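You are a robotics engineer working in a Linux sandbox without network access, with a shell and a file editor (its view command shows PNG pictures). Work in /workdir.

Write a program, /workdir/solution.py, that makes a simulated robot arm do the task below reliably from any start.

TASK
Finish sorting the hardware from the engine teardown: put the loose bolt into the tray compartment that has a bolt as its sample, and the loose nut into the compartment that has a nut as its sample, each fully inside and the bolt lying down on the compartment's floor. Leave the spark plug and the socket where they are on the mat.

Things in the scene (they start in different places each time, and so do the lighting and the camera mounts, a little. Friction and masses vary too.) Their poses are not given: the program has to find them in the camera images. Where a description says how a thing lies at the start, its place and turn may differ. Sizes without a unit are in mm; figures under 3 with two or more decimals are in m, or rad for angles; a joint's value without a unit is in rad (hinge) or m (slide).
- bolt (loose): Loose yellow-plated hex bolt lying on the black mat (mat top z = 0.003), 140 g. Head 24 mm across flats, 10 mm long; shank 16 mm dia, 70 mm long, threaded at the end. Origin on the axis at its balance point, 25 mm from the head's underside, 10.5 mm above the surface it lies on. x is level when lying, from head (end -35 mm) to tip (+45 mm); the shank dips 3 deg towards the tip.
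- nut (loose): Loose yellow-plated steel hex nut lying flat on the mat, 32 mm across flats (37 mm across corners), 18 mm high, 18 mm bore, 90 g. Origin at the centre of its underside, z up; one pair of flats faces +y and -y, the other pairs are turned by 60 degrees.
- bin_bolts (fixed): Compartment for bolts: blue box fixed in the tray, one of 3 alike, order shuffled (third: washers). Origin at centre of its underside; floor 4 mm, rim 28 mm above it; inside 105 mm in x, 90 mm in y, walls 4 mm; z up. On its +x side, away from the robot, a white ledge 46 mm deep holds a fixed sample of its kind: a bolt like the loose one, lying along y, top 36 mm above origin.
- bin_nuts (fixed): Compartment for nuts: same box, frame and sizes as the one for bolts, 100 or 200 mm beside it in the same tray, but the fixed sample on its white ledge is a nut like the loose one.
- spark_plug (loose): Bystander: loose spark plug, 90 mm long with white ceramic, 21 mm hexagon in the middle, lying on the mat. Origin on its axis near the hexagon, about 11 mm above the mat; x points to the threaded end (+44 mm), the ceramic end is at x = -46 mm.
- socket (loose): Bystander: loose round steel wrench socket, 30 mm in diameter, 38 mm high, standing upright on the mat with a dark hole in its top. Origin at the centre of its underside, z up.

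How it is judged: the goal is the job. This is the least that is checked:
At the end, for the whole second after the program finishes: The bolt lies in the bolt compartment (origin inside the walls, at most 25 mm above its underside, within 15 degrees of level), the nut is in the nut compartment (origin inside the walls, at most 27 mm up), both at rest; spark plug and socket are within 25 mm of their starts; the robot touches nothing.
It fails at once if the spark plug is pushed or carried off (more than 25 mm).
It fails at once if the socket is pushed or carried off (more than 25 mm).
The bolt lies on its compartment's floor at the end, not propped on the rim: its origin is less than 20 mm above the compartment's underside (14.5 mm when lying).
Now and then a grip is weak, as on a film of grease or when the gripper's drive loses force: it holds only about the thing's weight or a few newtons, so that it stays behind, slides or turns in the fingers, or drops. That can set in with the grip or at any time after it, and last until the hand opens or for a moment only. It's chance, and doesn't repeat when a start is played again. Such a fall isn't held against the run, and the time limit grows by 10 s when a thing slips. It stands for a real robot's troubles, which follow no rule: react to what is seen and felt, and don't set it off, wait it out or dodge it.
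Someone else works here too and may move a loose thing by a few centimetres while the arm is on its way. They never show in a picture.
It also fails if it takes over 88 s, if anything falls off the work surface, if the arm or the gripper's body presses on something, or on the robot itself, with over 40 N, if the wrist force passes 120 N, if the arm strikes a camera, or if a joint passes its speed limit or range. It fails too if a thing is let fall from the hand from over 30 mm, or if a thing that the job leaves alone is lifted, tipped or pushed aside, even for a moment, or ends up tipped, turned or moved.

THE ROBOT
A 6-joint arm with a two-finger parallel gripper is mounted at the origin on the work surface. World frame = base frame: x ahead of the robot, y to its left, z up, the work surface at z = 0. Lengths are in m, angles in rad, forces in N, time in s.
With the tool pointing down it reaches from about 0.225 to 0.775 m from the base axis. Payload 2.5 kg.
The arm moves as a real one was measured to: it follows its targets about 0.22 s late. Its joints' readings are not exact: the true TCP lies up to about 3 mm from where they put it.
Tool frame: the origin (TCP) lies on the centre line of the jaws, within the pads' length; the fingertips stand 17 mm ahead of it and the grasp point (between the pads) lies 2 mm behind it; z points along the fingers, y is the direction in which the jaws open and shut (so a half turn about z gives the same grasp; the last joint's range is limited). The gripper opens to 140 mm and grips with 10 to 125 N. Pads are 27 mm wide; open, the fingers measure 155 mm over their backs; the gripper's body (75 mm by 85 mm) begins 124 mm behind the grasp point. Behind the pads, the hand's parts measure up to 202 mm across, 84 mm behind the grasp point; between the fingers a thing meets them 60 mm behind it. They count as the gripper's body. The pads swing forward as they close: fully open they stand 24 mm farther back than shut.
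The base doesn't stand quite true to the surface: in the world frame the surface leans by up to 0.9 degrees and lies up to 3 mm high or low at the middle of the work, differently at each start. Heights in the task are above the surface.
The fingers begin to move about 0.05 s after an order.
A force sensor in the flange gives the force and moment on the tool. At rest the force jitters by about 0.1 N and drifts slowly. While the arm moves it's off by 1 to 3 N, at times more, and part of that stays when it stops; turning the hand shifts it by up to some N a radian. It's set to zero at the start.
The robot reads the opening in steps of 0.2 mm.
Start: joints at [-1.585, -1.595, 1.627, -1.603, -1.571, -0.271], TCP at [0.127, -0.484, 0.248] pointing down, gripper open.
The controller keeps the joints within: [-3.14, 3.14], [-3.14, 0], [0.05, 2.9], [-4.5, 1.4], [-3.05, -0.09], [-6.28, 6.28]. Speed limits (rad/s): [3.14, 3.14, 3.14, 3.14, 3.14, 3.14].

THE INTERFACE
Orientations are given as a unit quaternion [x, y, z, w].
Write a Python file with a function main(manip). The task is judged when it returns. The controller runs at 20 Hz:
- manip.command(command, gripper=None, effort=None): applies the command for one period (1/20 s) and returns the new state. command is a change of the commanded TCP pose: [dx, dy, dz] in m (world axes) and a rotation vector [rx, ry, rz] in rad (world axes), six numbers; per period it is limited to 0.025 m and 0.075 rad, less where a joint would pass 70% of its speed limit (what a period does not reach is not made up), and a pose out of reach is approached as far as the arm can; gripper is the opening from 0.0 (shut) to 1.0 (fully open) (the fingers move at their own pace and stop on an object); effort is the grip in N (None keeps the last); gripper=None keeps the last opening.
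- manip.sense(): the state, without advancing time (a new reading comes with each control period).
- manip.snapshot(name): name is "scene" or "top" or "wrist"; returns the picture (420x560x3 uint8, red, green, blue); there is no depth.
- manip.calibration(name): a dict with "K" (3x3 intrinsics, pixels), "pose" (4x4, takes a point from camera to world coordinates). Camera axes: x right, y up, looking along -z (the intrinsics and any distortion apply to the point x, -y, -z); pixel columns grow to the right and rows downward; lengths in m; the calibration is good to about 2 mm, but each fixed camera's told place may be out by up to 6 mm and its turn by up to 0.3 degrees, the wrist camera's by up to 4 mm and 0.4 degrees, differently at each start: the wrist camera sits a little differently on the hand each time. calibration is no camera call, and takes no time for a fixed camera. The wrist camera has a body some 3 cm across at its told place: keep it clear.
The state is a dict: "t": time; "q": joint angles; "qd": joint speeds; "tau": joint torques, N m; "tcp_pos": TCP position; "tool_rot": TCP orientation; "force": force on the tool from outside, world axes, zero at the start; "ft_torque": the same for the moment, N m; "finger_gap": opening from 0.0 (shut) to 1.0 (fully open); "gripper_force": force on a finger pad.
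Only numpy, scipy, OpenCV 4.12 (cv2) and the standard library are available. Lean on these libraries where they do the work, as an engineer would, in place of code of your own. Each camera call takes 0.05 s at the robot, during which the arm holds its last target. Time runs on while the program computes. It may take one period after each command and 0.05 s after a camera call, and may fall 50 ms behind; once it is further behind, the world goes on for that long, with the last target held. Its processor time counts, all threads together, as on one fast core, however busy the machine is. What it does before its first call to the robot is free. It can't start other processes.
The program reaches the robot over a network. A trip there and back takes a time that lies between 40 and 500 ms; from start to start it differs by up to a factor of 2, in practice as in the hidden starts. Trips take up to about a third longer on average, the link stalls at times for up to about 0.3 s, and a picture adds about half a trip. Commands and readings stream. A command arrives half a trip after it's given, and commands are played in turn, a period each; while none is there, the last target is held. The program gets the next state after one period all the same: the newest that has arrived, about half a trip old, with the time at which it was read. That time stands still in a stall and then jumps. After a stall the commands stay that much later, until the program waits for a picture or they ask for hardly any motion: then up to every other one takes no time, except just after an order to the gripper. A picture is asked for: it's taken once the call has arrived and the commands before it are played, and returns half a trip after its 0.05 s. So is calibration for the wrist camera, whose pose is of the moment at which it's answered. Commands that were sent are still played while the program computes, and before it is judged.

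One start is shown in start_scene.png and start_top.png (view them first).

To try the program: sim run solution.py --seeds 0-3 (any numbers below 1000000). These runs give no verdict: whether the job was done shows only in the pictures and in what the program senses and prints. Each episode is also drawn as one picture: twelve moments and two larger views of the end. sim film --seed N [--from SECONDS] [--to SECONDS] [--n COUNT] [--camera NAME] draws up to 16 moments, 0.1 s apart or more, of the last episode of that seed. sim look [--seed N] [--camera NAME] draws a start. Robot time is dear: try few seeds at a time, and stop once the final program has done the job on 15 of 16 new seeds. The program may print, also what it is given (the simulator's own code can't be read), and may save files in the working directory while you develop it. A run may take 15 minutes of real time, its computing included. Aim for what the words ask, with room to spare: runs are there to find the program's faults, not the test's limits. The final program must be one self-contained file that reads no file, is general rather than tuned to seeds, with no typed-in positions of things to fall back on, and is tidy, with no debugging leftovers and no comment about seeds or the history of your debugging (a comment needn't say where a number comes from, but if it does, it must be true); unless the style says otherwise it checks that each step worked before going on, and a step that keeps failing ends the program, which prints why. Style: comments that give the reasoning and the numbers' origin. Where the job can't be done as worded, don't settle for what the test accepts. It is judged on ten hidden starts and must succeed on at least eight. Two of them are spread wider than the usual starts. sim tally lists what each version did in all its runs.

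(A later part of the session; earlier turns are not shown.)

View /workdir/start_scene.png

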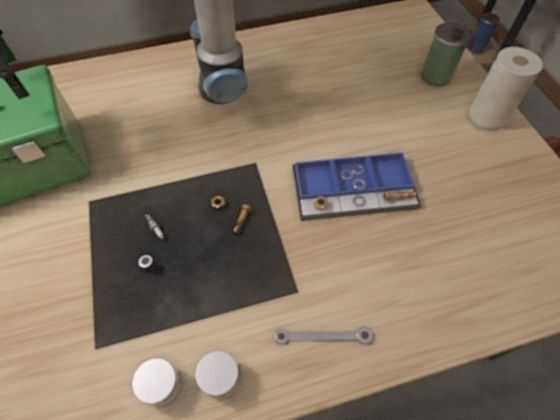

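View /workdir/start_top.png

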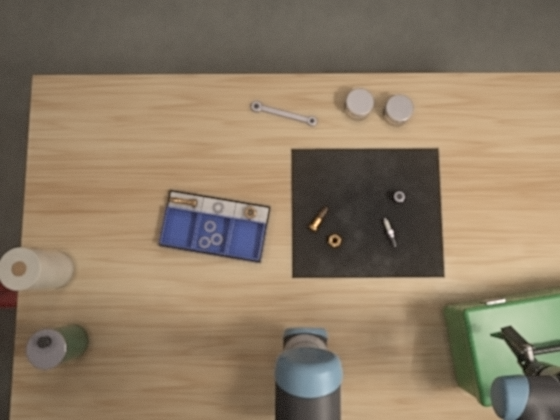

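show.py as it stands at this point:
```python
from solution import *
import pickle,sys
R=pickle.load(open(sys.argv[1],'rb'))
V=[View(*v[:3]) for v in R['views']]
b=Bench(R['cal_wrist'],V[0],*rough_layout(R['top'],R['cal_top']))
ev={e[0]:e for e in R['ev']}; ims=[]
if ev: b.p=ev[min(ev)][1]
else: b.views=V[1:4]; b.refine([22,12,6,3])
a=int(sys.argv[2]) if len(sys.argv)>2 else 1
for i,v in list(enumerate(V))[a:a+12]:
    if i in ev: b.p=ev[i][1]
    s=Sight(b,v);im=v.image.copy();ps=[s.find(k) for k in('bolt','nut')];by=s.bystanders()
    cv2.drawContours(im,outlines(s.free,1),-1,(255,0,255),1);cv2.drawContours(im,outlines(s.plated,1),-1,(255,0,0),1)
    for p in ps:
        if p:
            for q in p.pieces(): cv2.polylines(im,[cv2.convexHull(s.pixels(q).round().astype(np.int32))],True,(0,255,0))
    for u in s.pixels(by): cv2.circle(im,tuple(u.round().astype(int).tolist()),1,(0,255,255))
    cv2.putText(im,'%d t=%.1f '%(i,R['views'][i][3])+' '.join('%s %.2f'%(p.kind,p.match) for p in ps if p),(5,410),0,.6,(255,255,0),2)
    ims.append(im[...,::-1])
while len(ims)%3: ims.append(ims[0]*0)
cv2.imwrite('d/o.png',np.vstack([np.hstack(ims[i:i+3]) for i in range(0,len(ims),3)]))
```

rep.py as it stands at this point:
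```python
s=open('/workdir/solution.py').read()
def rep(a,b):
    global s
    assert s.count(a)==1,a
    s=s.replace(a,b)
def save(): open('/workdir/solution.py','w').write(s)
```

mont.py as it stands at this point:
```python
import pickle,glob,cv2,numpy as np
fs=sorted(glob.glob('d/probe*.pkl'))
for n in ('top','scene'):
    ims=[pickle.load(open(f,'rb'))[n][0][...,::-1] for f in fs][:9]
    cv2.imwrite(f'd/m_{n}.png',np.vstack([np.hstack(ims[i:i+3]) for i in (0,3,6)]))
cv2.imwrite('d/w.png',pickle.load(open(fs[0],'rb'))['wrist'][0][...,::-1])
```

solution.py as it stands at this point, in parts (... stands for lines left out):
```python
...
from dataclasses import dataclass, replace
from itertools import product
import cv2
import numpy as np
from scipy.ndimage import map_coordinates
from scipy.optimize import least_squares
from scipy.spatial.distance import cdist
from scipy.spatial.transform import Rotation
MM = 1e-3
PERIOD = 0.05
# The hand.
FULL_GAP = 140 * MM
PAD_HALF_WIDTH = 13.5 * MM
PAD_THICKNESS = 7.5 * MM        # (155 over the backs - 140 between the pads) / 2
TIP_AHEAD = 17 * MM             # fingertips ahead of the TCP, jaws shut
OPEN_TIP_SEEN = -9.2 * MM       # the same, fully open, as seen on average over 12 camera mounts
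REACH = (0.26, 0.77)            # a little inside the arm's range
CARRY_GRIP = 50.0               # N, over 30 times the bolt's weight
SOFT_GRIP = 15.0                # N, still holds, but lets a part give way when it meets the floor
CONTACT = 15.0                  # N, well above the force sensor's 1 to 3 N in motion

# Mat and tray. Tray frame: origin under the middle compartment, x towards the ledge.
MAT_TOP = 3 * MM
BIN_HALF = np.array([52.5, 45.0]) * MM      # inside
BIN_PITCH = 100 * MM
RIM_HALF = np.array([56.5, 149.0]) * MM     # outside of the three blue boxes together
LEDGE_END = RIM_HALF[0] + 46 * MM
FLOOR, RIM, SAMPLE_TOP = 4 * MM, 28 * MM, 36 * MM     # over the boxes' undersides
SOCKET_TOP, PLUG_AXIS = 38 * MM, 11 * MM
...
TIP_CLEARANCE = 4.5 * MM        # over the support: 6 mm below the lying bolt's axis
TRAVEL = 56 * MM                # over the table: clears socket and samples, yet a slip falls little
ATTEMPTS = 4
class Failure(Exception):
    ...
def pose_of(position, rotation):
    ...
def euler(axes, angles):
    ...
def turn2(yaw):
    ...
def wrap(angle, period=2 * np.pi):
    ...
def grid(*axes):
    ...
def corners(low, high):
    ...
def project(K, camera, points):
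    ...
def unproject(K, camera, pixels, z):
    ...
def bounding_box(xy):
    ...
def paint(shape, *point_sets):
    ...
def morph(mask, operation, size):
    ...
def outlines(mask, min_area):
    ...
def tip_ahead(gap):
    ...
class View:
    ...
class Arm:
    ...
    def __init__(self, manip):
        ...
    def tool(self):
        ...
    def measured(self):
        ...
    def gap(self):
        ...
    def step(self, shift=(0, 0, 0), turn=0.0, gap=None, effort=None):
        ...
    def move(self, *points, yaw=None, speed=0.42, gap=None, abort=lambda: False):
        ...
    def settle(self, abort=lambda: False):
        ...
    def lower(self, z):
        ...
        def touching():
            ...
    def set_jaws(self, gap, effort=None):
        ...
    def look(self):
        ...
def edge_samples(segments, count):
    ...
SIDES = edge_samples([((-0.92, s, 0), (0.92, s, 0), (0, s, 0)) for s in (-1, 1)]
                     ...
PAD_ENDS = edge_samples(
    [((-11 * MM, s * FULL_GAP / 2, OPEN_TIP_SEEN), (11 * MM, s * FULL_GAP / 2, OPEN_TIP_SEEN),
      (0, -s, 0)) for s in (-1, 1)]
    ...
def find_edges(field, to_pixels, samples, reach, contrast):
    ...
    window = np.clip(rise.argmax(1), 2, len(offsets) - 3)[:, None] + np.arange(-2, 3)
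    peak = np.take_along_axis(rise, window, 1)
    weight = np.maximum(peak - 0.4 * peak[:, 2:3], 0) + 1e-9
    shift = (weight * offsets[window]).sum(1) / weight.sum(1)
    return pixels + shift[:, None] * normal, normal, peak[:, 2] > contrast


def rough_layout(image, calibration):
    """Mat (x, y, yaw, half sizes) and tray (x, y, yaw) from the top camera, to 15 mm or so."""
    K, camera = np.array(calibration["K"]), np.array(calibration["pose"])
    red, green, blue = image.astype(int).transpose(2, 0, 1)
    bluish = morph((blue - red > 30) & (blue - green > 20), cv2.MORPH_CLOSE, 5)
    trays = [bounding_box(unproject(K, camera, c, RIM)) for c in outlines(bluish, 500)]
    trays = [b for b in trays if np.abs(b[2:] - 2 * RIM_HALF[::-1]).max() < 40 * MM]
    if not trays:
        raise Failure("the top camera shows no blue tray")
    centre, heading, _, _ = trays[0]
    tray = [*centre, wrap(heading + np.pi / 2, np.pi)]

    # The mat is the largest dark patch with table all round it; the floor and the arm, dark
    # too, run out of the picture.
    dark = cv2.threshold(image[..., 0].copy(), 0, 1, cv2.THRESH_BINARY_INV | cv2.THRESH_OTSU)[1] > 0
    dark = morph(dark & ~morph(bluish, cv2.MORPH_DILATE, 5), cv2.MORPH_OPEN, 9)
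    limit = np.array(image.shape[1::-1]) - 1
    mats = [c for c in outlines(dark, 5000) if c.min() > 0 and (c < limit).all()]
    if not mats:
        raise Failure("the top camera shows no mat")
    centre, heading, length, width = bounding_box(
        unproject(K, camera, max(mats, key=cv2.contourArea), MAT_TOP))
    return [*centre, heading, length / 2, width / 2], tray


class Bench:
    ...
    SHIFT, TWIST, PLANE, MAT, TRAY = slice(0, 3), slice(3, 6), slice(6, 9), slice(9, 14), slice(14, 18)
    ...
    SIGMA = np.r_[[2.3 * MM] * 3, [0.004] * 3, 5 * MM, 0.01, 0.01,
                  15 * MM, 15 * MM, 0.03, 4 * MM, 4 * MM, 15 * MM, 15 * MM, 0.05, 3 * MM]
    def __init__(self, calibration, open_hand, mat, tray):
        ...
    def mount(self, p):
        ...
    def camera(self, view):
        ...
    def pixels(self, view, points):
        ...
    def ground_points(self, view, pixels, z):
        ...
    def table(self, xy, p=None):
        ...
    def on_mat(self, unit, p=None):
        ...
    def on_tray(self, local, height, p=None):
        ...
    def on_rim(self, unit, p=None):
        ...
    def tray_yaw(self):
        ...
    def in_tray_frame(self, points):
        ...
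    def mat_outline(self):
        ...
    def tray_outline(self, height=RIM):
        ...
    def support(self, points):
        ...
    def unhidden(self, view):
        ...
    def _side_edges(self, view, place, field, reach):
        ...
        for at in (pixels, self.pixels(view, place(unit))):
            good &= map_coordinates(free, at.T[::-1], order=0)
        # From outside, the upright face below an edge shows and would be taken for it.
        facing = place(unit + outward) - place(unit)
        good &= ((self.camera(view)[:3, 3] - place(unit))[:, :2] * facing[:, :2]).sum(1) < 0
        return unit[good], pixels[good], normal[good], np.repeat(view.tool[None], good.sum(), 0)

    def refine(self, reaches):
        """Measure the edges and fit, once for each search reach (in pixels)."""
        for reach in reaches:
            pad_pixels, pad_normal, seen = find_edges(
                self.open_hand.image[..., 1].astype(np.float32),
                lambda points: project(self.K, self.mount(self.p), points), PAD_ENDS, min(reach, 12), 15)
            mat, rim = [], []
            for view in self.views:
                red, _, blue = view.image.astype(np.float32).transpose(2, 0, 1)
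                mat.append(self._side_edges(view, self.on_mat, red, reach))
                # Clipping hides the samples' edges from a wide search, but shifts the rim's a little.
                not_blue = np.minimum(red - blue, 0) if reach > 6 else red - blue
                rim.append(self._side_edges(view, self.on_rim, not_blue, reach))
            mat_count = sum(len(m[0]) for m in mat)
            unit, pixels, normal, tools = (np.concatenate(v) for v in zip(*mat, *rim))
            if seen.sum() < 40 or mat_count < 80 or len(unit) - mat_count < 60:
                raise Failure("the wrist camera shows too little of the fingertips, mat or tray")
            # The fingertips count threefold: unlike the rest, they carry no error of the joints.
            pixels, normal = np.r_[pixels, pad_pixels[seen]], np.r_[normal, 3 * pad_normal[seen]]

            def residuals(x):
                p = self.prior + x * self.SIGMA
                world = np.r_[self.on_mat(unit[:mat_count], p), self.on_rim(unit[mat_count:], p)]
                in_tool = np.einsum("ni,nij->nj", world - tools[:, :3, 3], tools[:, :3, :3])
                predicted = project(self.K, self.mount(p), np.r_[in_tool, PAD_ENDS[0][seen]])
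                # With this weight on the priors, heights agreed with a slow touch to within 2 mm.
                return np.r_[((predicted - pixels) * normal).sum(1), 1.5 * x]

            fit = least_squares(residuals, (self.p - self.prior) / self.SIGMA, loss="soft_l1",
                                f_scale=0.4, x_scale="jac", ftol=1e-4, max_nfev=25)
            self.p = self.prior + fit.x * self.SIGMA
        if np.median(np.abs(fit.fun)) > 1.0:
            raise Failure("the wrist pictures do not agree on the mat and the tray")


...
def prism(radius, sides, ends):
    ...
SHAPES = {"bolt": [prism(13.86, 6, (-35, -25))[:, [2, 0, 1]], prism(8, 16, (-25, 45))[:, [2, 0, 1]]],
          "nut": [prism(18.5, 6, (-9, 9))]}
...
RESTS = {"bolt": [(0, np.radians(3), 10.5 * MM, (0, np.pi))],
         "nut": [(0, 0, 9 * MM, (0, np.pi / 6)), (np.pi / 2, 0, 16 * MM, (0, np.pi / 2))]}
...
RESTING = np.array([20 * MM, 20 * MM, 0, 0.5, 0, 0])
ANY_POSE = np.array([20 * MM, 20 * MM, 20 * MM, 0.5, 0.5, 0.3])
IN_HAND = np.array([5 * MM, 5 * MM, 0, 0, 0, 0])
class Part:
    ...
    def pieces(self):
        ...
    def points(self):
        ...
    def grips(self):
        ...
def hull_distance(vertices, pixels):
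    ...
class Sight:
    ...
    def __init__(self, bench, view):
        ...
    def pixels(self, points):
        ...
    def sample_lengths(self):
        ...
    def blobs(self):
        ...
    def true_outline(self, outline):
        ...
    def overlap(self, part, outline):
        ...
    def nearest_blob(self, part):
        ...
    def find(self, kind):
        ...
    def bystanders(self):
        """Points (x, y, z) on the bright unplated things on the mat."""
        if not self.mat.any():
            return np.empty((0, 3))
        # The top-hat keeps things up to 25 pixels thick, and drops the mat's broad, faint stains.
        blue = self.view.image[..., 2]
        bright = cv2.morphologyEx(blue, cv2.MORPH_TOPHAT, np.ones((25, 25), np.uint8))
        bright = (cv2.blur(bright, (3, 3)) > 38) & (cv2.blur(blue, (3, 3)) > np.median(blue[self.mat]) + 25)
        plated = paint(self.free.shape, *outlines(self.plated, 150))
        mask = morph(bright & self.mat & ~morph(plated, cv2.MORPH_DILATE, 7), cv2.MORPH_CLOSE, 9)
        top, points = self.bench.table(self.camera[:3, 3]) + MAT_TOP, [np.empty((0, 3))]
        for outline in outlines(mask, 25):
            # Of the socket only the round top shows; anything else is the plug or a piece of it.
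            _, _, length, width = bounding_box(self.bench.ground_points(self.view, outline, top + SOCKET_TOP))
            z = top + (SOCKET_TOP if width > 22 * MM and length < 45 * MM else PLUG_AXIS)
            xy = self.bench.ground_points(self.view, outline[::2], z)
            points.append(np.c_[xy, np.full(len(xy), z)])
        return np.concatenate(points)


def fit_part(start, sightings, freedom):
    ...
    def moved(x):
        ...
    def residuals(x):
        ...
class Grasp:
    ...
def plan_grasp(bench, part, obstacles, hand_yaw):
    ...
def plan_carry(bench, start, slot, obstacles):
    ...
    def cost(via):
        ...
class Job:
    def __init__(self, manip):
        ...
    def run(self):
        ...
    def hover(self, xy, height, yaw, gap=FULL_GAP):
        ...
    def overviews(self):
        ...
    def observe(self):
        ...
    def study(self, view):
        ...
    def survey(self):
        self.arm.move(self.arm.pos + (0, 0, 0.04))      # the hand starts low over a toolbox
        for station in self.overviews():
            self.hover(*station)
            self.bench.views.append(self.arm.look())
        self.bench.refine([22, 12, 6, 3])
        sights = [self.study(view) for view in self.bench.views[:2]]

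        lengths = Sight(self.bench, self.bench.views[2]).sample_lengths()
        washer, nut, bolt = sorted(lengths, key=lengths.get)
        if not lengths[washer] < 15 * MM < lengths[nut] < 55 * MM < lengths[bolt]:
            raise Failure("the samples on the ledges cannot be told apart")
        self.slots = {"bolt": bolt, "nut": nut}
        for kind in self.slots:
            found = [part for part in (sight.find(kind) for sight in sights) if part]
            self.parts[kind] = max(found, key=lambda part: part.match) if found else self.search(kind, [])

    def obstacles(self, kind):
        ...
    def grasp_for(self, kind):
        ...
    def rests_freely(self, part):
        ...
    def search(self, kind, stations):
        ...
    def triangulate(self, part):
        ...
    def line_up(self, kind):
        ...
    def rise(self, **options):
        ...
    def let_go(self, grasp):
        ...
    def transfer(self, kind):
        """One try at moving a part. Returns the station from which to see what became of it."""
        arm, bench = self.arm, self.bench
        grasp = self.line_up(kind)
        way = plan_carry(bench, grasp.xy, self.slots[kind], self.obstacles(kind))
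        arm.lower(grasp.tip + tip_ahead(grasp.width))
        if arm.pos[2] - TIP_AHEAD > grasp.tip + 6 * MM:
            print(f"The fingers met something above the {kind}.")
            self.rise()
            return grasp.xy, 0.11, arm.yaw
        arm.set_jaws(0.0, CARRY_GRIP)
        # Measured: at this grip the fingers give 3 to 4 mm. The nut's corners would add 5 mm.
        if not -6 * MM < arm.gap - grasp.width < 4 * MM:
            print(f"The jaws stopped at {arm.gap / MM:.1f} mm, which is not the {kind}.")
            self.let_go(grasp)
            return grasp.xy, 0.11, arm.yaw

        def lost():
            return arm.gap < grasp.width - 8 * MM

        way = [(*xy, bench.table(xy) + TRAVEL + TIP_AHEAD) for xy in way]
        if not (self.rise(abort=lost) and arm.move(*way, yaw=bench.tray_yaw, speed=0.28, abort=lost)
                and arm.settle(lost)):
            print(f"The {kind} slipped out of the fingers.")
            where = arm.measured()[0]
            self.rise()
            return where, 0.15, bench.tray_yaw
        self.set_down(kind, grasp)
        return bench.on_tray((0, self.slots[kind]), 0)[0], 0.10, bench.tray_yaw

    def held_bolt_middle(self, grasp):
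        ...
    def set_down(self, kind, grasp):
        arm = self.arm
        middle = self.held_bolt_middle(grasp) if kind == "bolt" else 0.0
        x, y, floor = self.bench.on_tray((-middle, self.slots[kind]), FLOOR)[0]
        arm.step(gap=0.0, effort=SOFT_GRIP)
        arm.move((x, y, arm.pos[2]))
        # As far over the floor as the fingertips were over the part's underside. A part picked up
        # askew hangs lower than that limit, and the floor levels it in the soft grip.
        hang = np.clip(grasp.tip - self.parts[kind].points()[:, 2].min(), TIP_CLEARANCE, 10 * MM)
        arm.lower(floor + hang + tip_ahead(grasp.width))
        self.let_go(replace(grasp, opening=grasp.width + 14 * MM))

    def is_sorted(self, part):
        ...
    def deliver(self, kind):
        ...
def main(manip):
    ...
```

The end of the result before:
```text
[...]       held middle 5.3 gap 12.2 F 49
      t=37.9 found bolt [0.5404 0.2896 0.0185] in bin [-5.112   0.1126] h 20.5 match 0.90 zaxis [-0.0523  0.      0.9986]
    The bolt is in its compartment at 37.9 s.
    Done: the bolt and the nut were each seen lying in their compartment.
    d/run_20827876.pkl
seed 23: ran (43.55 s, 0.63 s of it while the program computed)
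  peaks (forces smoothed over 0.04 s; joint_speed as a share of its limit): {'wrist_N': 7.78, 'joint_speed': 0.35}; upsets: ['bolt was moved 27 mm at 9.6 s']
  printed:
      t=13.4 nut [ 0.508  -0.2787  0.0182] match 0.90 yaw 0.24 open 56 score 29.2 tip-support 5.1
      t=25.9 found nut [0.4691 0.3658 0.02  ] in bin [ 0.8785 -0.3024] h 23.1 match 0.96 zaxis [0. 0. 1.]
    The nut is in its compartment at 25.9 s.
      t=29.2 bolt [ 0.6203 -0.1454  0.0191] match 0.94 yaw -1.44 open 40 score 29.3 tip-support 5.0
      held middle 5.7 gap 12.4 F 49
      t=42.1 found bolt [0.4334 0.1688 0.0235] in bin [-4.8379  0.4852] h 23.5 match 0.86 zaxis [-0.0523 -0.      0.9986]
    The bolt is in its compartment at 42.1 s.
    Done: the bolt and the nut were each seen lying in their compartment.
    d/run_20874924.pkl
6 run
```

```bash
cd /workdir; python3 show.py d/run_20823423.pkl; python3 - <<'E'
import pickle,cv2,numpy as np
R=pickle.load(open('d/run_20786056.pkl','rb'));im=R['top']
r,g,b=im.astype(int).transpose(2,0,1)
m=((b-r>30)&(b-g>20)).astype(np.uint8)*255
cv2.imwrite('d/o2.png',np.hstack([im[...,::-1],cv2.cvtColor(m,cv2.COLOR_GRAY2BGR)]))
np.set_printoptions(precision=2,suppress=True,linewidth=170)
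L=np.array(pickle.load(open('d/run_20848078.pkl','rb'))['log']);L[:,[1,2,3,7]]*=1e3
print(L[(L[:,0]>13.4)&(L[:,0]<15.2)])
L=np.array(pickle.load(open('d/run_20823423.pkl','rb'))['log']);L[:,[1,2,3,7]]*=1e3
print(L[(L[:,0]>17.2)&(L[:,0]<20.2)][::3])
E
```

View /workdir/d/o.png

View /workdir/d/o2.png

```text
[[  13.41  563.29 -314.21   28.23    0.36   -4.25    0.42   55.95    0.  ]
 [  13.46  563.28 -314.21   27.88   -0.09   -4.19    0.43   55.95    0.  ]
 [  13.51  563.29 -314.21   27.64    0.24   -4.04    0.73   55.95    0.  ]
 [  13.56  563.29 -314.22   27.48    0.1    -4.35    0.63   55.95    0.  ]
 [  13.6   563.3  -314.21   27.39    0.26   -4.4     0.93   55.95    0.  ]
 [  13.66  563.3  -314.21   27.31    0.13   -4.07    0.54   55.95    0.  ]
 [  13.71  563.3  -314.22   27.27   -0.22   -4.32    0.64   55.95    0.  ]
 [  13.76  563.3  -314.22   27.24    0.06   -4.26    0.35   52.08    0.  ]
 [  13.81  563.3  -314.22   27.22    0.09   -4.26    0.78   47.43    0.  ]
 [  13.85  563.3  -314.22   27.2    -0.17   -4.47    0.35   43.24    0.  ]
 [  13.91  563.3  -314.23   27.19    0.32   -4.31    0.63   37.98    0.  ]
 [  13.96  563.3  -314.22   27.19   -0.03   -3.21    1.57   33.33    0.79]
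 [  14.01  563.38 -314.22   27.41   -0.61   -3.91    2.72   29.76   37.58]
 [  14.06  563.45 -314.29   27.53   -0.72   -3.54    5.43   29.14   49.54]
 [  14.11  563.45 -314.29   27.54   -0.61   -3.82    4.59   29.14   49.44]
 [  14.16  563.44 -314.28   27.53   -0.7    -3.65    4.46   29.14   49.43]
 [  14.2   563.46 -314.29   27.52   -0.26   -3.94    4.41   29.14   49.42]
 [  14.26  563.45 -314.29   27.51    0.3    -4.95   -0.15   30.69   23.89]
 [  14.31  563.35 -314.26   27.3     0.68   -4.65    0.59   31.46    8.47]
 [  14.36  563.35 -314.27   27.27    0.67   -4.72    0.93   31.62    6.7 ]
 [  14.41  563.36 -314.27   27.26    0.45   -4.8     1.05   31.62    6.43]
 [  14.46  563.36 -314.27   27.26    0.77   -4.65    0.9    31.62    6.39]
 [  14.51  563.35 -314.27   27.25    0.63   -4.62    0.97   31.62    6.38]
 [  14.55  563.35 -314.26   27.25    0.59   -4.75    0.86   31.62    6.38]
 [  14.61  563.36 -314.27   27.27    0.56   -4.79    0.75   31.62    6.37]
 [  14.66  563.35 -314.27   27.26    0.85   -4.7     0.91   31.62    6.37]
 [  14.71  563.36 -314.27   27.26    0.65   -4.65    0.99   31.62    6.37]
 [  14.76  563.35 -314.26   27.28    0.81   -4.93    0.13   31.62    6.31]
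 [  14.81  563.26 -314.21   27.49    0.35   -4.9    -0.74   31.62    6.26]
 [  14.86  563.18 -314.16   28.41    0.25   -4.38   -0.97   31.62    6.13]
 [  14.91  563.14 -314.14   30.4     0.57   -4.44   -1.62   31.62    5.84]
 [  14.96  563.14 -314.15   33.61    0.31   -4.57   -1.41   31.62    5.32]
 [  15.01  563.19 -314.18   37.98   -0.24   -4.24   -1.36   31.62    4.23]
 [  15.05  563.25 -314.19   42.31    0.77   -4.89   -0.45   26.97    0.  ]
 [  15.1   563.34 -314.27   48.09    0.53   -4.34    0.16    6.67    0.  ]
 [  15.15  563.43 -314.34   54.04    0.88   -4.16   -1.25    0.15    0.  ]]
[[ 17.24 480.29 163.46  70.23  -1.67   0.3   -1.57  29.14  48.94]
 [ 17.39 480.63 163.41  70.23  -2.13   0.37  -1.83  29.14  48.94]
 [ 17.52 480.72 163.39  70.24  -2.06   0.43  -1.52  29.14  48.94]
 [ 17.68 480.75 163.39  70.24  -1.94   0.24  -1.71  29.14  48.94]
 [ 17.84 480.76 163.39  70.22  -1.8    0.42  -1.54  29.14  48.94]
 [ 17.98 480.86 163.4   68.52  -1.93   0.13  -0.95  29.14  48.93]
 [ 18.14 480.89 163.4   61.08  -0.85   0.3   -1.17  29.14  48.93]
 [ 18.29 480.83 163.4   51.04  -1.6    0.08  -0.89  29.14  48.93]
 [ 18.43 480.77 163.38  44.08  -1.2    0.05  -1.26  29.14  48.94]
 [ 18.59 480.74 163.38  40.51  -1.12  -0.22  -1.14  29.14  48.94]
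 [ 18.74 480.76 163.39  38.23  -1.18   0.36  -0.68  29.14  48.94]
 [ 18.89 480.75 163.39  36.15  -1.49   0.3   -0.92  29.14  48.94]
 [ 19.04 480.74 163.38  34.81  -1.33   0.31  -1.11  29.14  48.94]
 [ 19.19 480.75 163.39  34.32  -1.55   0.41  -1.09  29.14  48.94]
 [ 19.34 480.75 163.39  34.19  -1.63   0.52  -0.05  32.86   0.  ]
 [ 19.48 480.82 163.4   34.22  -1.69   0.52   0.23  44.95   0.  ]
 [ 19.64 480.83 163.39  34.21  -1.36   0.52  -0.11  46.03   0.  ]
 [ 19.79 480.81 163.39  34.24  -1.48   0.39  -0.21  46.03   0.  ]
 [ 19.94 480.66 163.37  37.81  -1.3    0.24  -0.79  46.03   0.  ]
 [ 20.08 480.86 163.39  49.65  -1.38  -0.53  -2.09  46.03   0.  ]]
```

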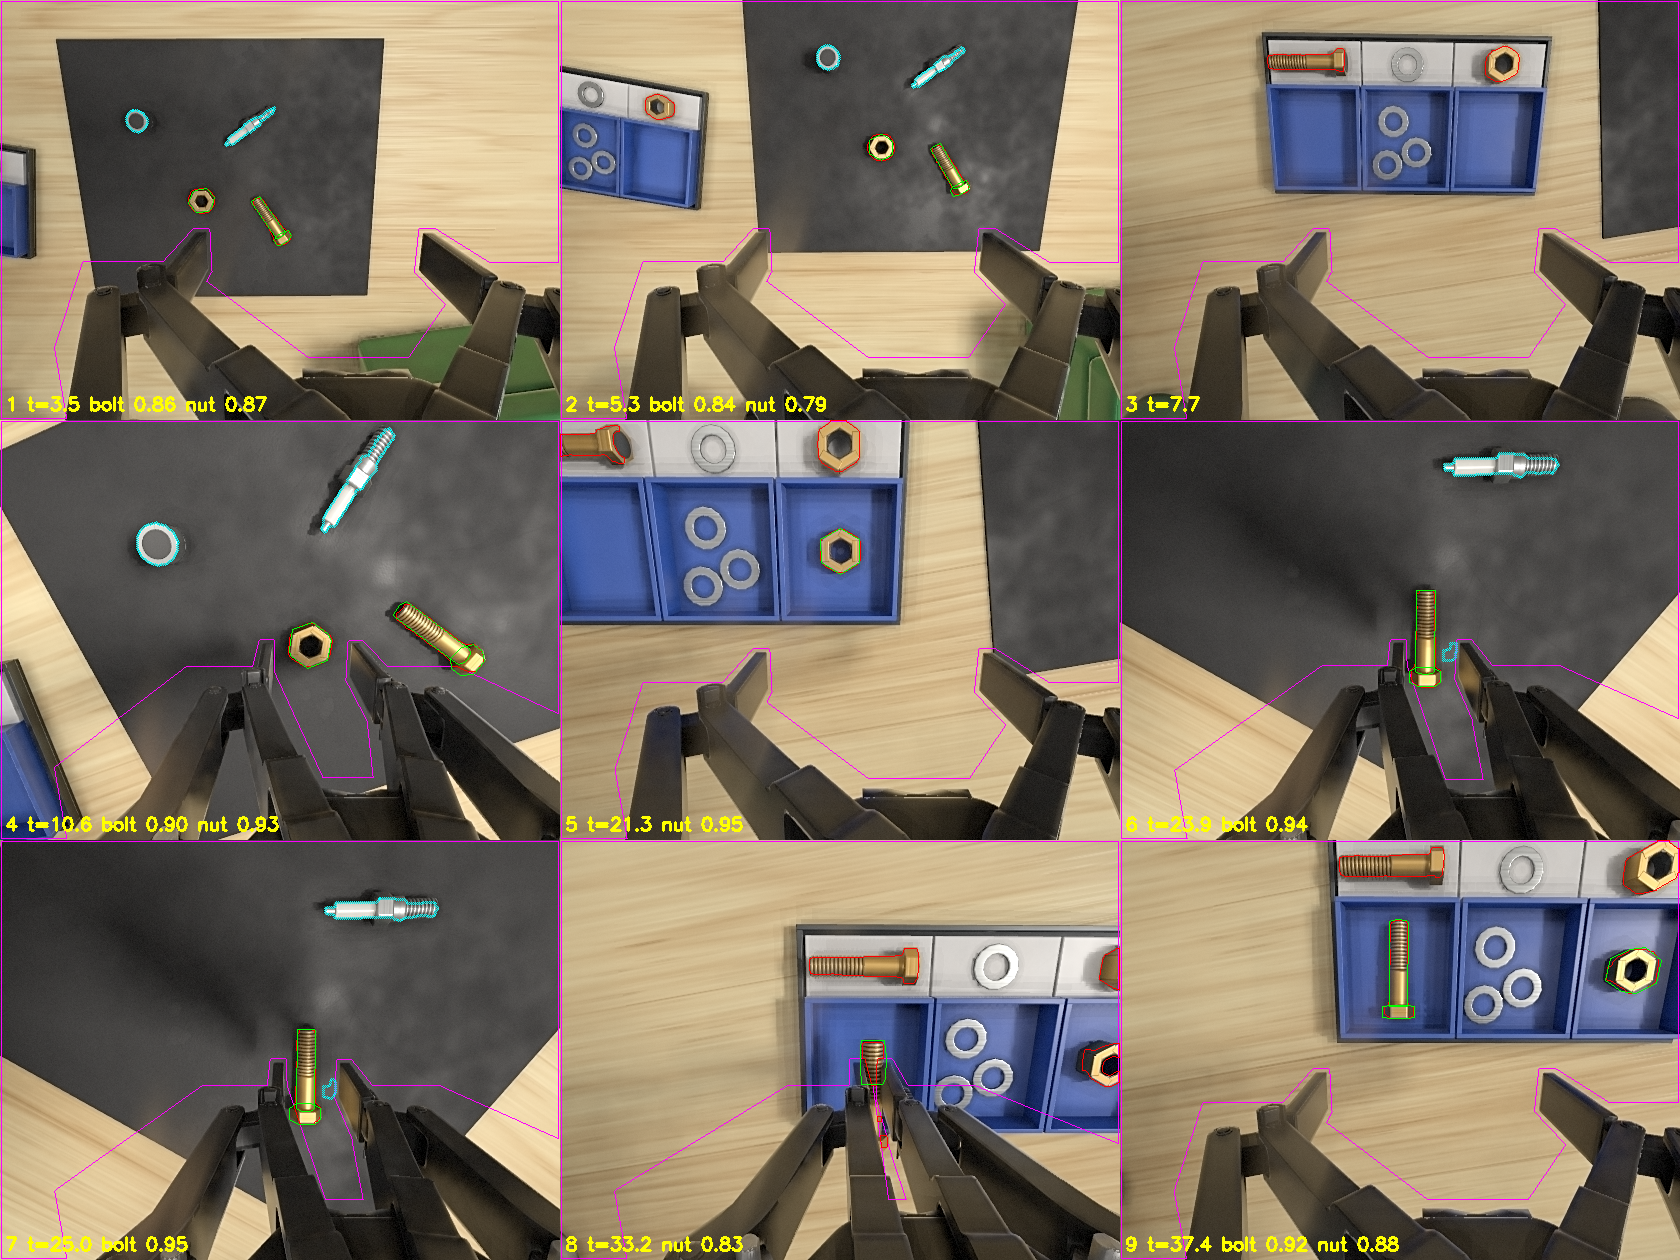

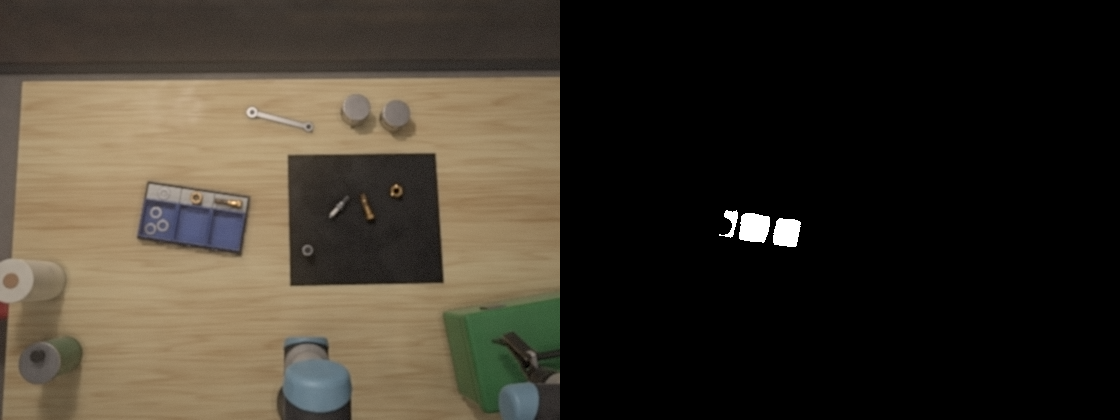

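```bash
cd /workdir; python3 - <<'E'
from rep import *
import rep as r
a=r.s.index("def rough_layout"); b=r.s.index("    # The mat is the largest dark patch")
r.s=r.s[:a]+'''def blue_mask(image):
    """The tray's boxes. Their blue exceeds red and green by a tenth of the sum, even in dim light."""
    red, green, blue = cv2.blur(image.astype(np.float32), (3, 3)).transpose(2, 0, 1)
    return morph(blue - np.maximum(red, green) > 0.035 * (red + green + blue + 30), cv2.MORPH_CLOSE, 7)


def rough_tray(image, K, camera):
    """The tray (x, y, yaw): the blue patch nearest its size, the ledge facing away from the robot."""
    def misfit(box):
        return np.abs(box[2:] - 2 * RIM_HALF[::-1]).max()

    boxes = [bounding_box(unproject(K, camera, c, RIM)) for c in outlines(blue_mask(image), 500)]
    if not boxes or min(map(misfit, boxes)) > 60 * MM:
        raise Failure("no blue tray is to be seen")
    centre, heading, _, _ = min(boxes, key=misfit)
    return [*centre, wrap(heading + np.pi / 2, np.pi)]


def rough_layout(image, calibration):
    """Mat (x, y, yaw, half sizes) and tray (x, y, yaw) from the top camera, to 15 mm or so."""
    K, camera = np.array(calibration["K"]), np.array(calibration["pose"])
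'''+r.s[b:]
rep("~morph(bluish, cv2.MORPH_DILATE, 5)","~morph(blue_mask(image), cv2.MORPH_DILATE, 5)")
rep("width / 2], tray\n","width / 2], rough_tray(image, K, camera)\n")
rep("""                # Clipping hides the samples' edges from a wide search, but shifts the rim's a little.
                not_blue = np.minimum(red - blue, 0) if reach > 6 else red - blue
                rim.append(self._side_edges(view, self.on_rim, not_blue, reach))
""","""                # A wider search would find the samples' edges instead of the rim's.
                rim.append(self._side_edges(view, self.on_rim, red - blue, min(reach, 8)))
""")
rep("""    def refine(self, reaches):""","""    def first_fit(self):
        \"\"\"Fit from the rough layout. The last view so far must show the whole tray.\"\"\"
        view = self.views[-1]
        self.p[self.TRAY][:3] = rough_tray(view.image, self.K, self.camera(view))
        self.refine([22, 12, 6, 3])

    def refine(self, reaches):""")
rep("        self.bench.refine([22, 12, 6, 3])\n","        self.bench.first_fit()\n")
rep("""CARRY_GRIP = 50.0               # N, over 30 times the bolt's weight
SOFT_GRIP = 15.0                # N, still holds, but lets a part give way when it meets the floor
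""","""GRIP = 35.0                     # N: 25 times the bolt's weight, yet a part that meets the floor gives way
""")
rep("arm.set_jaws(0.0, CARRY_GRIP)","arm.set_jaws(0.0, GRIP)")
rep("        arm.step(gap=0.0, effort=SOFT_GRIP)\n","")
rep("and the floor levels it in the soft grip.","and the floor turns it level between the pads.")
rep("""        # Measured: at this grip the fingers give 3 to 4 mm. The nut's corners would add 5 mm.
        if not -6 * MM < arm.gap - grasp.width < 4 * MM:
            print(f"The jaws stopped at {arm.gap / MM:.1f} mm, which is not the {kind}.")
""","""        # Measured: at this grip the fingers give 2 to 3 mm. The nut's corners would add 5 mm.
        if not -5 * MM < arm.gap - grasp.width < 4 * MM or arm.state["gripper_force"] < GRIP / 2:
            print(f"No firm grip on the {kind}: {arm.gap / MM:.1f} mm, {arm.state['gripper_force']:.0f} N.")
""")
a=r.s.index("        # The top-hat keeps things"); b=r.s.index("        top, points = self.bench.table")
r.s=r.s[:a]+'''        plated = morph(paint(self.free.shape, *outlines(self.plated, 150)), cv2.MORPH_DILATE, 7)
        open_mat = self.mat & ~plated
        # The top-hat keeps things up to 25 pixels thick and drops the mat's broad stains. The rest is
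        # made white first, so that a strip of mat between two dark things does not look bright.
        blue = self.view.image[..., 2]
        bright = cv2.morphologyEx(np.where(open_mat, blue, np.uint8(255)), cv2.MORPH_TOPHAT, np.ones((25, 25), np.uint8))
        bright = (cv2.blur(bright, (3, 3)) > 38) & (cv2.blur(blue, (3, 3)) > np.median(blue[self.mat]) + 25)
        mask = morph(bright & open_mat, cv2.MORPH_CLOSE, 9)
        sharp = open_mat & (cv2.morphologyEx(blue, cv2.MORPH_GRADIENT, np.ones((3, 3), np.uint8)) > 50)
'''+r.s[b:]
rep("""        for outline in outlines(mask, 25):
""","""        for outline in outlines(mask, 25):
            if sharp[outline[:, 1], outline[:, 0]].mean() < 0.25:      # a stain has no edge
                continue
""")
save()
E
cat > t4.py <<'E'
from solution import *
import pickle,sys,glob
np.set_printoptions(precision=0,suppress=True,linewidth=170)
for f in sorted(glob.glob('d/probe*.pkl')): rough_layout(*pickle.load(open(f,'rb'))['top'])
for f in sorted(glob.glob('d/run_*.pkl')):
    R=pickle.load(open(f,'rb'));V=[View(*v[:3]) for v in R['views']]
    lay=rough_layout(R['top'],R['cal_top']);c=R['cal_top']
    sz=min((np.array(bounding_box(unproject(c['K'],c['pose'],o,RIM))[2:])/MM-(298,113) for o in outlines(blue_mask(R['top']),500)),key=lambda x:abs(x).max())
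    if len(V)<4: print(f,sz);continue
    b=Bench(R['cal_wrist'],V[0],*lay);b.views=V[1:4];rt=rough_tray(V[3].image,b.K,b.camera(V[3]));b.first_fit()
    ev={e[0]:e for e in R['ev']}
    print(f[6:14],sz,'top err',(b.p[14:17]-lay[1])/MM,'wrist err',(b.p[14:17]-rt)/MM,np.array(list(Sight(b,V[3]).sample_lengths().values()))/MM,end=' ')
    known=None;out=[]
    for i,v in enumerate(V):
        if i in(0,3):continue
        s=Sight(b,v);by=s.bystanders()
        if i==1: k1=by
        elif i==2:
            known=np.r_[k1,by]
            from scipy.cluster.hierarchy import fclusterdata
            l=fclusterdata(known[:,:2],.015,'distance');out.append([int(bounding_box(known[l==k,:2])[2]/MM) for k in set(l)])
        elif len(by) and cdist(by[:,:2],known[:,:2]).min(1).max()>.012: out.append((i,int(cdist(by[:,:2],known[:,:2]).min(1).max()/MM)))
    print(out)
E
OMP_NUM_THREADS=1 python3 t4.py
```

```text
20092199 [5. 5.] top err [-5.  3.  7.] wrist err [ 4.  0. -1.] [38. 80.  0.] [[30, 87]]
20164578 [ 5. 10.] top err [ 7. -5. 11.] wrist err [ 4. -3. -6.] [34.  0. 80.] [[30, 88, 23], (4, 78)]
20177187 [3. 6.] top err [ 3.  9. 16.] wrist err [ 2. -1. -2.] [84. 34.  0.] [[89, 29], (9, 13), (10, 291), (11, 13), (12, 291)]
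20183153 [6. 8.] top err [-4.  2.  9.] wrist err [ 4. -2. -5.] [ 0. 82. 36.] [[31, 90]]
20300601 [3. 6.] top err [ 3.  9. 16.] wrist err [ 2. -1. -2.] [84. 34.  0.] [[89, 29]]
20302135 [4. 7.] top err [ 5.  4. 10.] wrist err [ 1. -2. -2.] [34.  0. 80.] [[30, 87]]
20302882 [5. 5.] top err [-5.  3.  7.] wrist err [ 4.  0. -1.] [38. 80.  0.] [[30, 87]]
20304609 [7. 7.] top err [ 1.  5. 11.] wrist err [-2.  0. -4.] [ 0. 82. 36.] [[30, 88]]
20348934 [ 6. 10.] top err [3. 5. 4.] wrist err [ 2. -3. -1.] [84. 32.  0.] [[30, 90]]
20351048 [2. 6.] top err [ 4.  6. -4.] wrist err [ 2. -0. -3.] [36. 82.  0.] [[30, 94]]
20437282 [5. 8.] top err [ 2. -2.  7.] wrist err [ 1. -2. -3.] [36.  0. 80.] [[30, 91]]
20443263 [3. 5.] top err [-3.  2.  9.] wrist err [ 2.  3. -5.] [ 0. 34. 80.] [[30, 86]]
20453967 [5. 9.] top err [10.  5.  3.] wrist err [ 4.  1. -3.] [84.  0. 36.] [[30, 88]]
20457409 [3. 6.] top err [ 1.  4. 17.] wrist err [ 3. -5. -2.] [36. 82.  0.] [[86, 28]]
20497023 [6. 6.] top err [ 6. -2.  5.] wrist err [ 3. -6.  1.] [ 0. 78. 36.] [[30, 88]]
20502720 [ 5. 10.] top err [ 6. -2.  4.] wrist err [ 3.  1. -1.] [36. 80.  0.] [[91, 29]]
20508720 [4. 5.] top err [10. -2.  8.] wrist err [-2. -1.  1.] [84.  0. 36.] [[89, 29]]
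20524321 [6. 8.] top err [7. 9. 7.] wrist err [ 5. -1.  5.] [34.  0. 78.] [[29, 86]]
20775753 [5. 8.] top err [ 2. -2.  7.] wrist err [ 1. -2. -3.] [36.  0. 80.] [[30, 91]]
20778408 [3. 5.] top err [-3.  2.  9.] wrist err [ 2.  3. -5.] [ 0. 34. 80.] [[30, 86]]
d/run_20786056.pkl [-3. -1.]
20823423 [1. 3.] top err [-0. -4.  2.] wrist err [ 1. -4.  1.] [38.  0. 80.] [[30, 89]]
20823699 [2. 6.] top err [ 4.  8. 11.] wrist err [ 2. -1. -5.] [34. 80.  0.] [[30, 84], (7, 26)]
20827876 [ 5. 12.] top err [ 4.  7. 10.] wrist err [ 2.  1. -8.] [ 0. 82. 36.] [[30, 89]]
20848078 [5. 8.] top err [-1.  1.  5.] wrist err [ 2. -1.  4.] [84.  0. 36.] [[30, 88]]
20874924 [5. 8.] top err [ 2.  7. 10.] wrist err [4. 0. 0.] [84.  0. 38.] [[30, 89], (4, 16)]
```

```bash
cd /workdir; cat > t5.py <<'E'
from solution import *
import pickle
ims=[]
for f,i in(('20164578',1),('20164578',2),('20164578',4),('20177187',10),('20823699',7),('20874924',4)):
    R=pickle.load(open(f'd/run_{f}.pkl','rb'));V=[View(*v[:3]) for v in R['views']]
    b=Bench(R['cal_wrist'],V[0],*rough_layout(R['top'],R['cal_top']));b.views=V[1:4];b.first_fit()
    s=Sight(b,V[i]);im=V[i].image.copy();cv2.drawContours(im,outlines(s.plated,1),-1,(255,0,0),1)
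    for u in s.pixels(s.bystanders()): cv2.circle(im,tuple(u.round().astype(int).tolist()),1,(0,255,255))
    ims.append(im[...,::-1])
cv2.imwrite('d/o.png',np.vstack([np.hstack(ims[i:i+3]) for i in (0,3)]))
E
python3 t5.py; . mk.sh; mk 0 "{'bolt':0.16,'nut':0.13}"; sim run dev.py --seeds 21 | grep -v drawn & sleep 3; mk 0 "{'bolt':0.05,'nut':0.06}"; cp dev.py dev2.py; sim run dev2.py --seeds 24-25 | grep -v drawn; wait
```

View /workdir/d/o.png

```text
seed 21: ran (68.28 s, 1.09 s of it while the program computed)
  peaks (forces smoothed over 0.04 s; joint_speed as a share of its limit): {'wrist_N': 8.02, 'joint_speed': 0.41}
  printed:
      t=12.2 nut [ 0.6094 -0.2973  0.0162] match 0.91 yaw 0.06 open 56 score 28.8 tip-support 5.2
      TEST DROP nut [0.49   0.1936 0.0713]
    The nut slipped out of the fingers.
      t=20.8 found nut [0.4881 0.2394 0.0211] in bin [-15.7747 -82.8024] h 23.4 match 0.91 zaxis [0. 0. 1.]
    The nut is not in place yet.
      t=24.0 nut [0.4882 0.2409 0.021 ] match 0.93 yaw -1.71 open 50 score 24.7 tip-support 5.0
    No firm grip on the nut: 31.8 mm, 4 N.
      t=28.9 found nut [0.4879 0.2396 0.021 ] in bin [-16.0307 -82.3799] h 23.5 match 0.92 zaxis [0. 0. 1.]
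    The nut is not in place yet.
      t=30.8 nut [0.4878 0.2406 0.0208] match 0.94 yaw -1.78 open 50 score 24.6 tip-support 5.0
      t=44.0 found nut [0.5176 0.3185 0.0194] in bin [0.7634 0.2037] h 20.4 match 0.90 zaxis [0. 0. 1.]
    The nut is in its compartment at 44.0 s.
      t=47.3 bolt [ 0.5595 -0.2059  0.0178] match 0.93 yaw 0.29 open 40 score 29.4 tip-support 4.9
      TEST DROP bolt [0.3811 0.1166 0.076 ]
    The bolt slipped out of the fingers.
      t=55.2 found bolt [0.3884 0.1188 0.0133] in bin [ -95.2674 -117.498 ] h 10.3 match 0.87 zaxis [-0.0523  0.      0.9986]
    The bolt is not in place yet.
      t=57.2 bolt [0.3882 0.1193 0.0134] match 0.96 yaw -0.13 open 40 score 29.4 tip-support 4.9
      held middle 5.4 gap 13.5 F 35
      t=66.8 found bolt [0.4961 0.2204 0.0221] in bin [-4.934   0.0521] h 21.2 match 0.93 zaxis [-0.0523  0.      0.9986]
    The bolt is in its compartment at 66.8 s.
    Done: the bolt and the nut were each seen lying in their compartment.
    d/run_21061867.pkl
1 run
seed 24: ran (58.44 s, 1.1 s of it while the program computed)
  peaks (forces smoothed over 0.04 s; joint_speed as a share of its limit): {'wrist_N': 7.44, 'joint_speed': 0.6}; upsets: ['bolt was moved 35 mm at 9.8 s']
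  printed:
      t=11.5 nut [ 0.4985 -0.1477  0.0104] match 0.92 yaw 0.35 open 56 score 28.9 tip-support 5.0
      TEST DROP nut [0.3903 0.2956 0.0735]
    The nut slipped out of the fingers.
      t=19.9 found nut [0.3129 0.2979 0.0073] in bin [-131.6791    2.9194] h 8.7 match 0.88 zaxis [0. 0. 1.]
    The nut is not in place yet.
      t=21.8 nut [0.3122 0.2976 0.0072] match 0.89 yaw -0.12 open 56 score 28.8 tip-support 5.4
      t=30.6 found nut [0.4451 0.298  0.0233] in bin [1.5571 2.0855] h 20.7 match 0.94 zaxis [0. 0. 1.]
    The nut is in its compartment at 30.6 s.
      t=35.0 found bolt [ 0.3628 -0.1995  0.0096] in bin [ -83.2826 -594.3553] h 13.4 match 0.88 zaxis [-0.0523 -0.      0.9986]
      t=36.8 bolt [ 0.3626 -0.2     0.0096] match 0.92 yaw 0.95 open 40 score 29.4 tip-support 4.9
      TEST DROP bolt [0.3947 0.3951 0.0763]
    The bolt slipped out of the fingers.
      t=45.8 found bolt [0.3064 0.3824 0.0115] in bin [-135.7799  -12.2772] h 10.3 match 0.89 zaxis [-0.0523 -0.      0.9986]
    The bolt is not in place yet.
      t=47.6 bolt [0.3059 0.3827 0.0109] match 0.89 yaw 0.13 open 40 score 29.4 tip-support 4.9
      held middle -4.9 gap 13.5 F 35
      t=56.9 found bolt [0.4492 0.3968 0.0247] in bin [7.1499 1.05  ] h 22.3 match 0.90 zaxis [-0.0523  0.      0.9986]
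    The bolt is in its compartment at 56.9 s.
    Done: the bolt and the nut were each seen lying in their compartment.
    d/run_21047085.pkl
seed 25: ran (70.44 s, 1.16 s of it while the program computed)
  peaks (forces smoothed over 0.04 s; joint_speed as a share of its limit): {'wrist_N': 7.26, 'joint_speed': 0.61}
  printed:
      t=14.7 nut [ 0.5412 -0.3892  0.0161] match 0.91 yaw 0.57 open 56 score 29.3 tip-support 4.9
      TEST DROP nut [0.3867 0.2015 0.0725]
    The nut slipped out of the fingers.
      t=29.4 found nut [0.3178 0.2277 0.01  ] in bin [-128.5189   23.0493] h 8.9 match 0.93 zaxis [0. 0. 1.]
    The nut is not in place yet.
      t=34.1 nut [0.3203 0.2293 0.0121] match 0.90 yaw 0.04 open 56 score 29.6 tip-support 4.8
      t=43.8 found nut [0.446  0.1988 0.0202] in bin [0.88   0.3495] h 17.6 match 0.93 zaxis [0. 0. 1.]
    The nut is in its compartment at 43.8 s.
      t=47.3 bolt [ 0.4851 -0.2959  0.017 ] match 0.92 yaw 1.47 open 40 score 29.5 tip-support 4.8
      TEST DROP bolt [0.4047 0.3006 0.0748]
    The bolt slipped out of the fingers.
      t=57.0 found bolt [0.3098 0.302  0.0128] in bin [-140.1424   -3.3713] h 10.4 match 0.89 zaxis [-0.0523  0.      0.9986]
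    The bolt is not in place yet.
      t=59.0 bolt [0.31   0.3023 0.0139] match 0.90 yaw -0.01 open 40 score 29.7 tip-support 4.7
      held middle -3.9 gap 13.3 F 35
      t=68.9 found bolt [0.4566 0.2978 0.0211] in bin [ 6.6402 -0.2311] h 18.3 match 0.94 zaxis [-0.0523  0.      0.9986]
    The bolt is in its compartment at 68.9 s.
    Done: the bolt and the nut were each seen lying in their compartment.
    d/run_21070503.pkl
2 run
```

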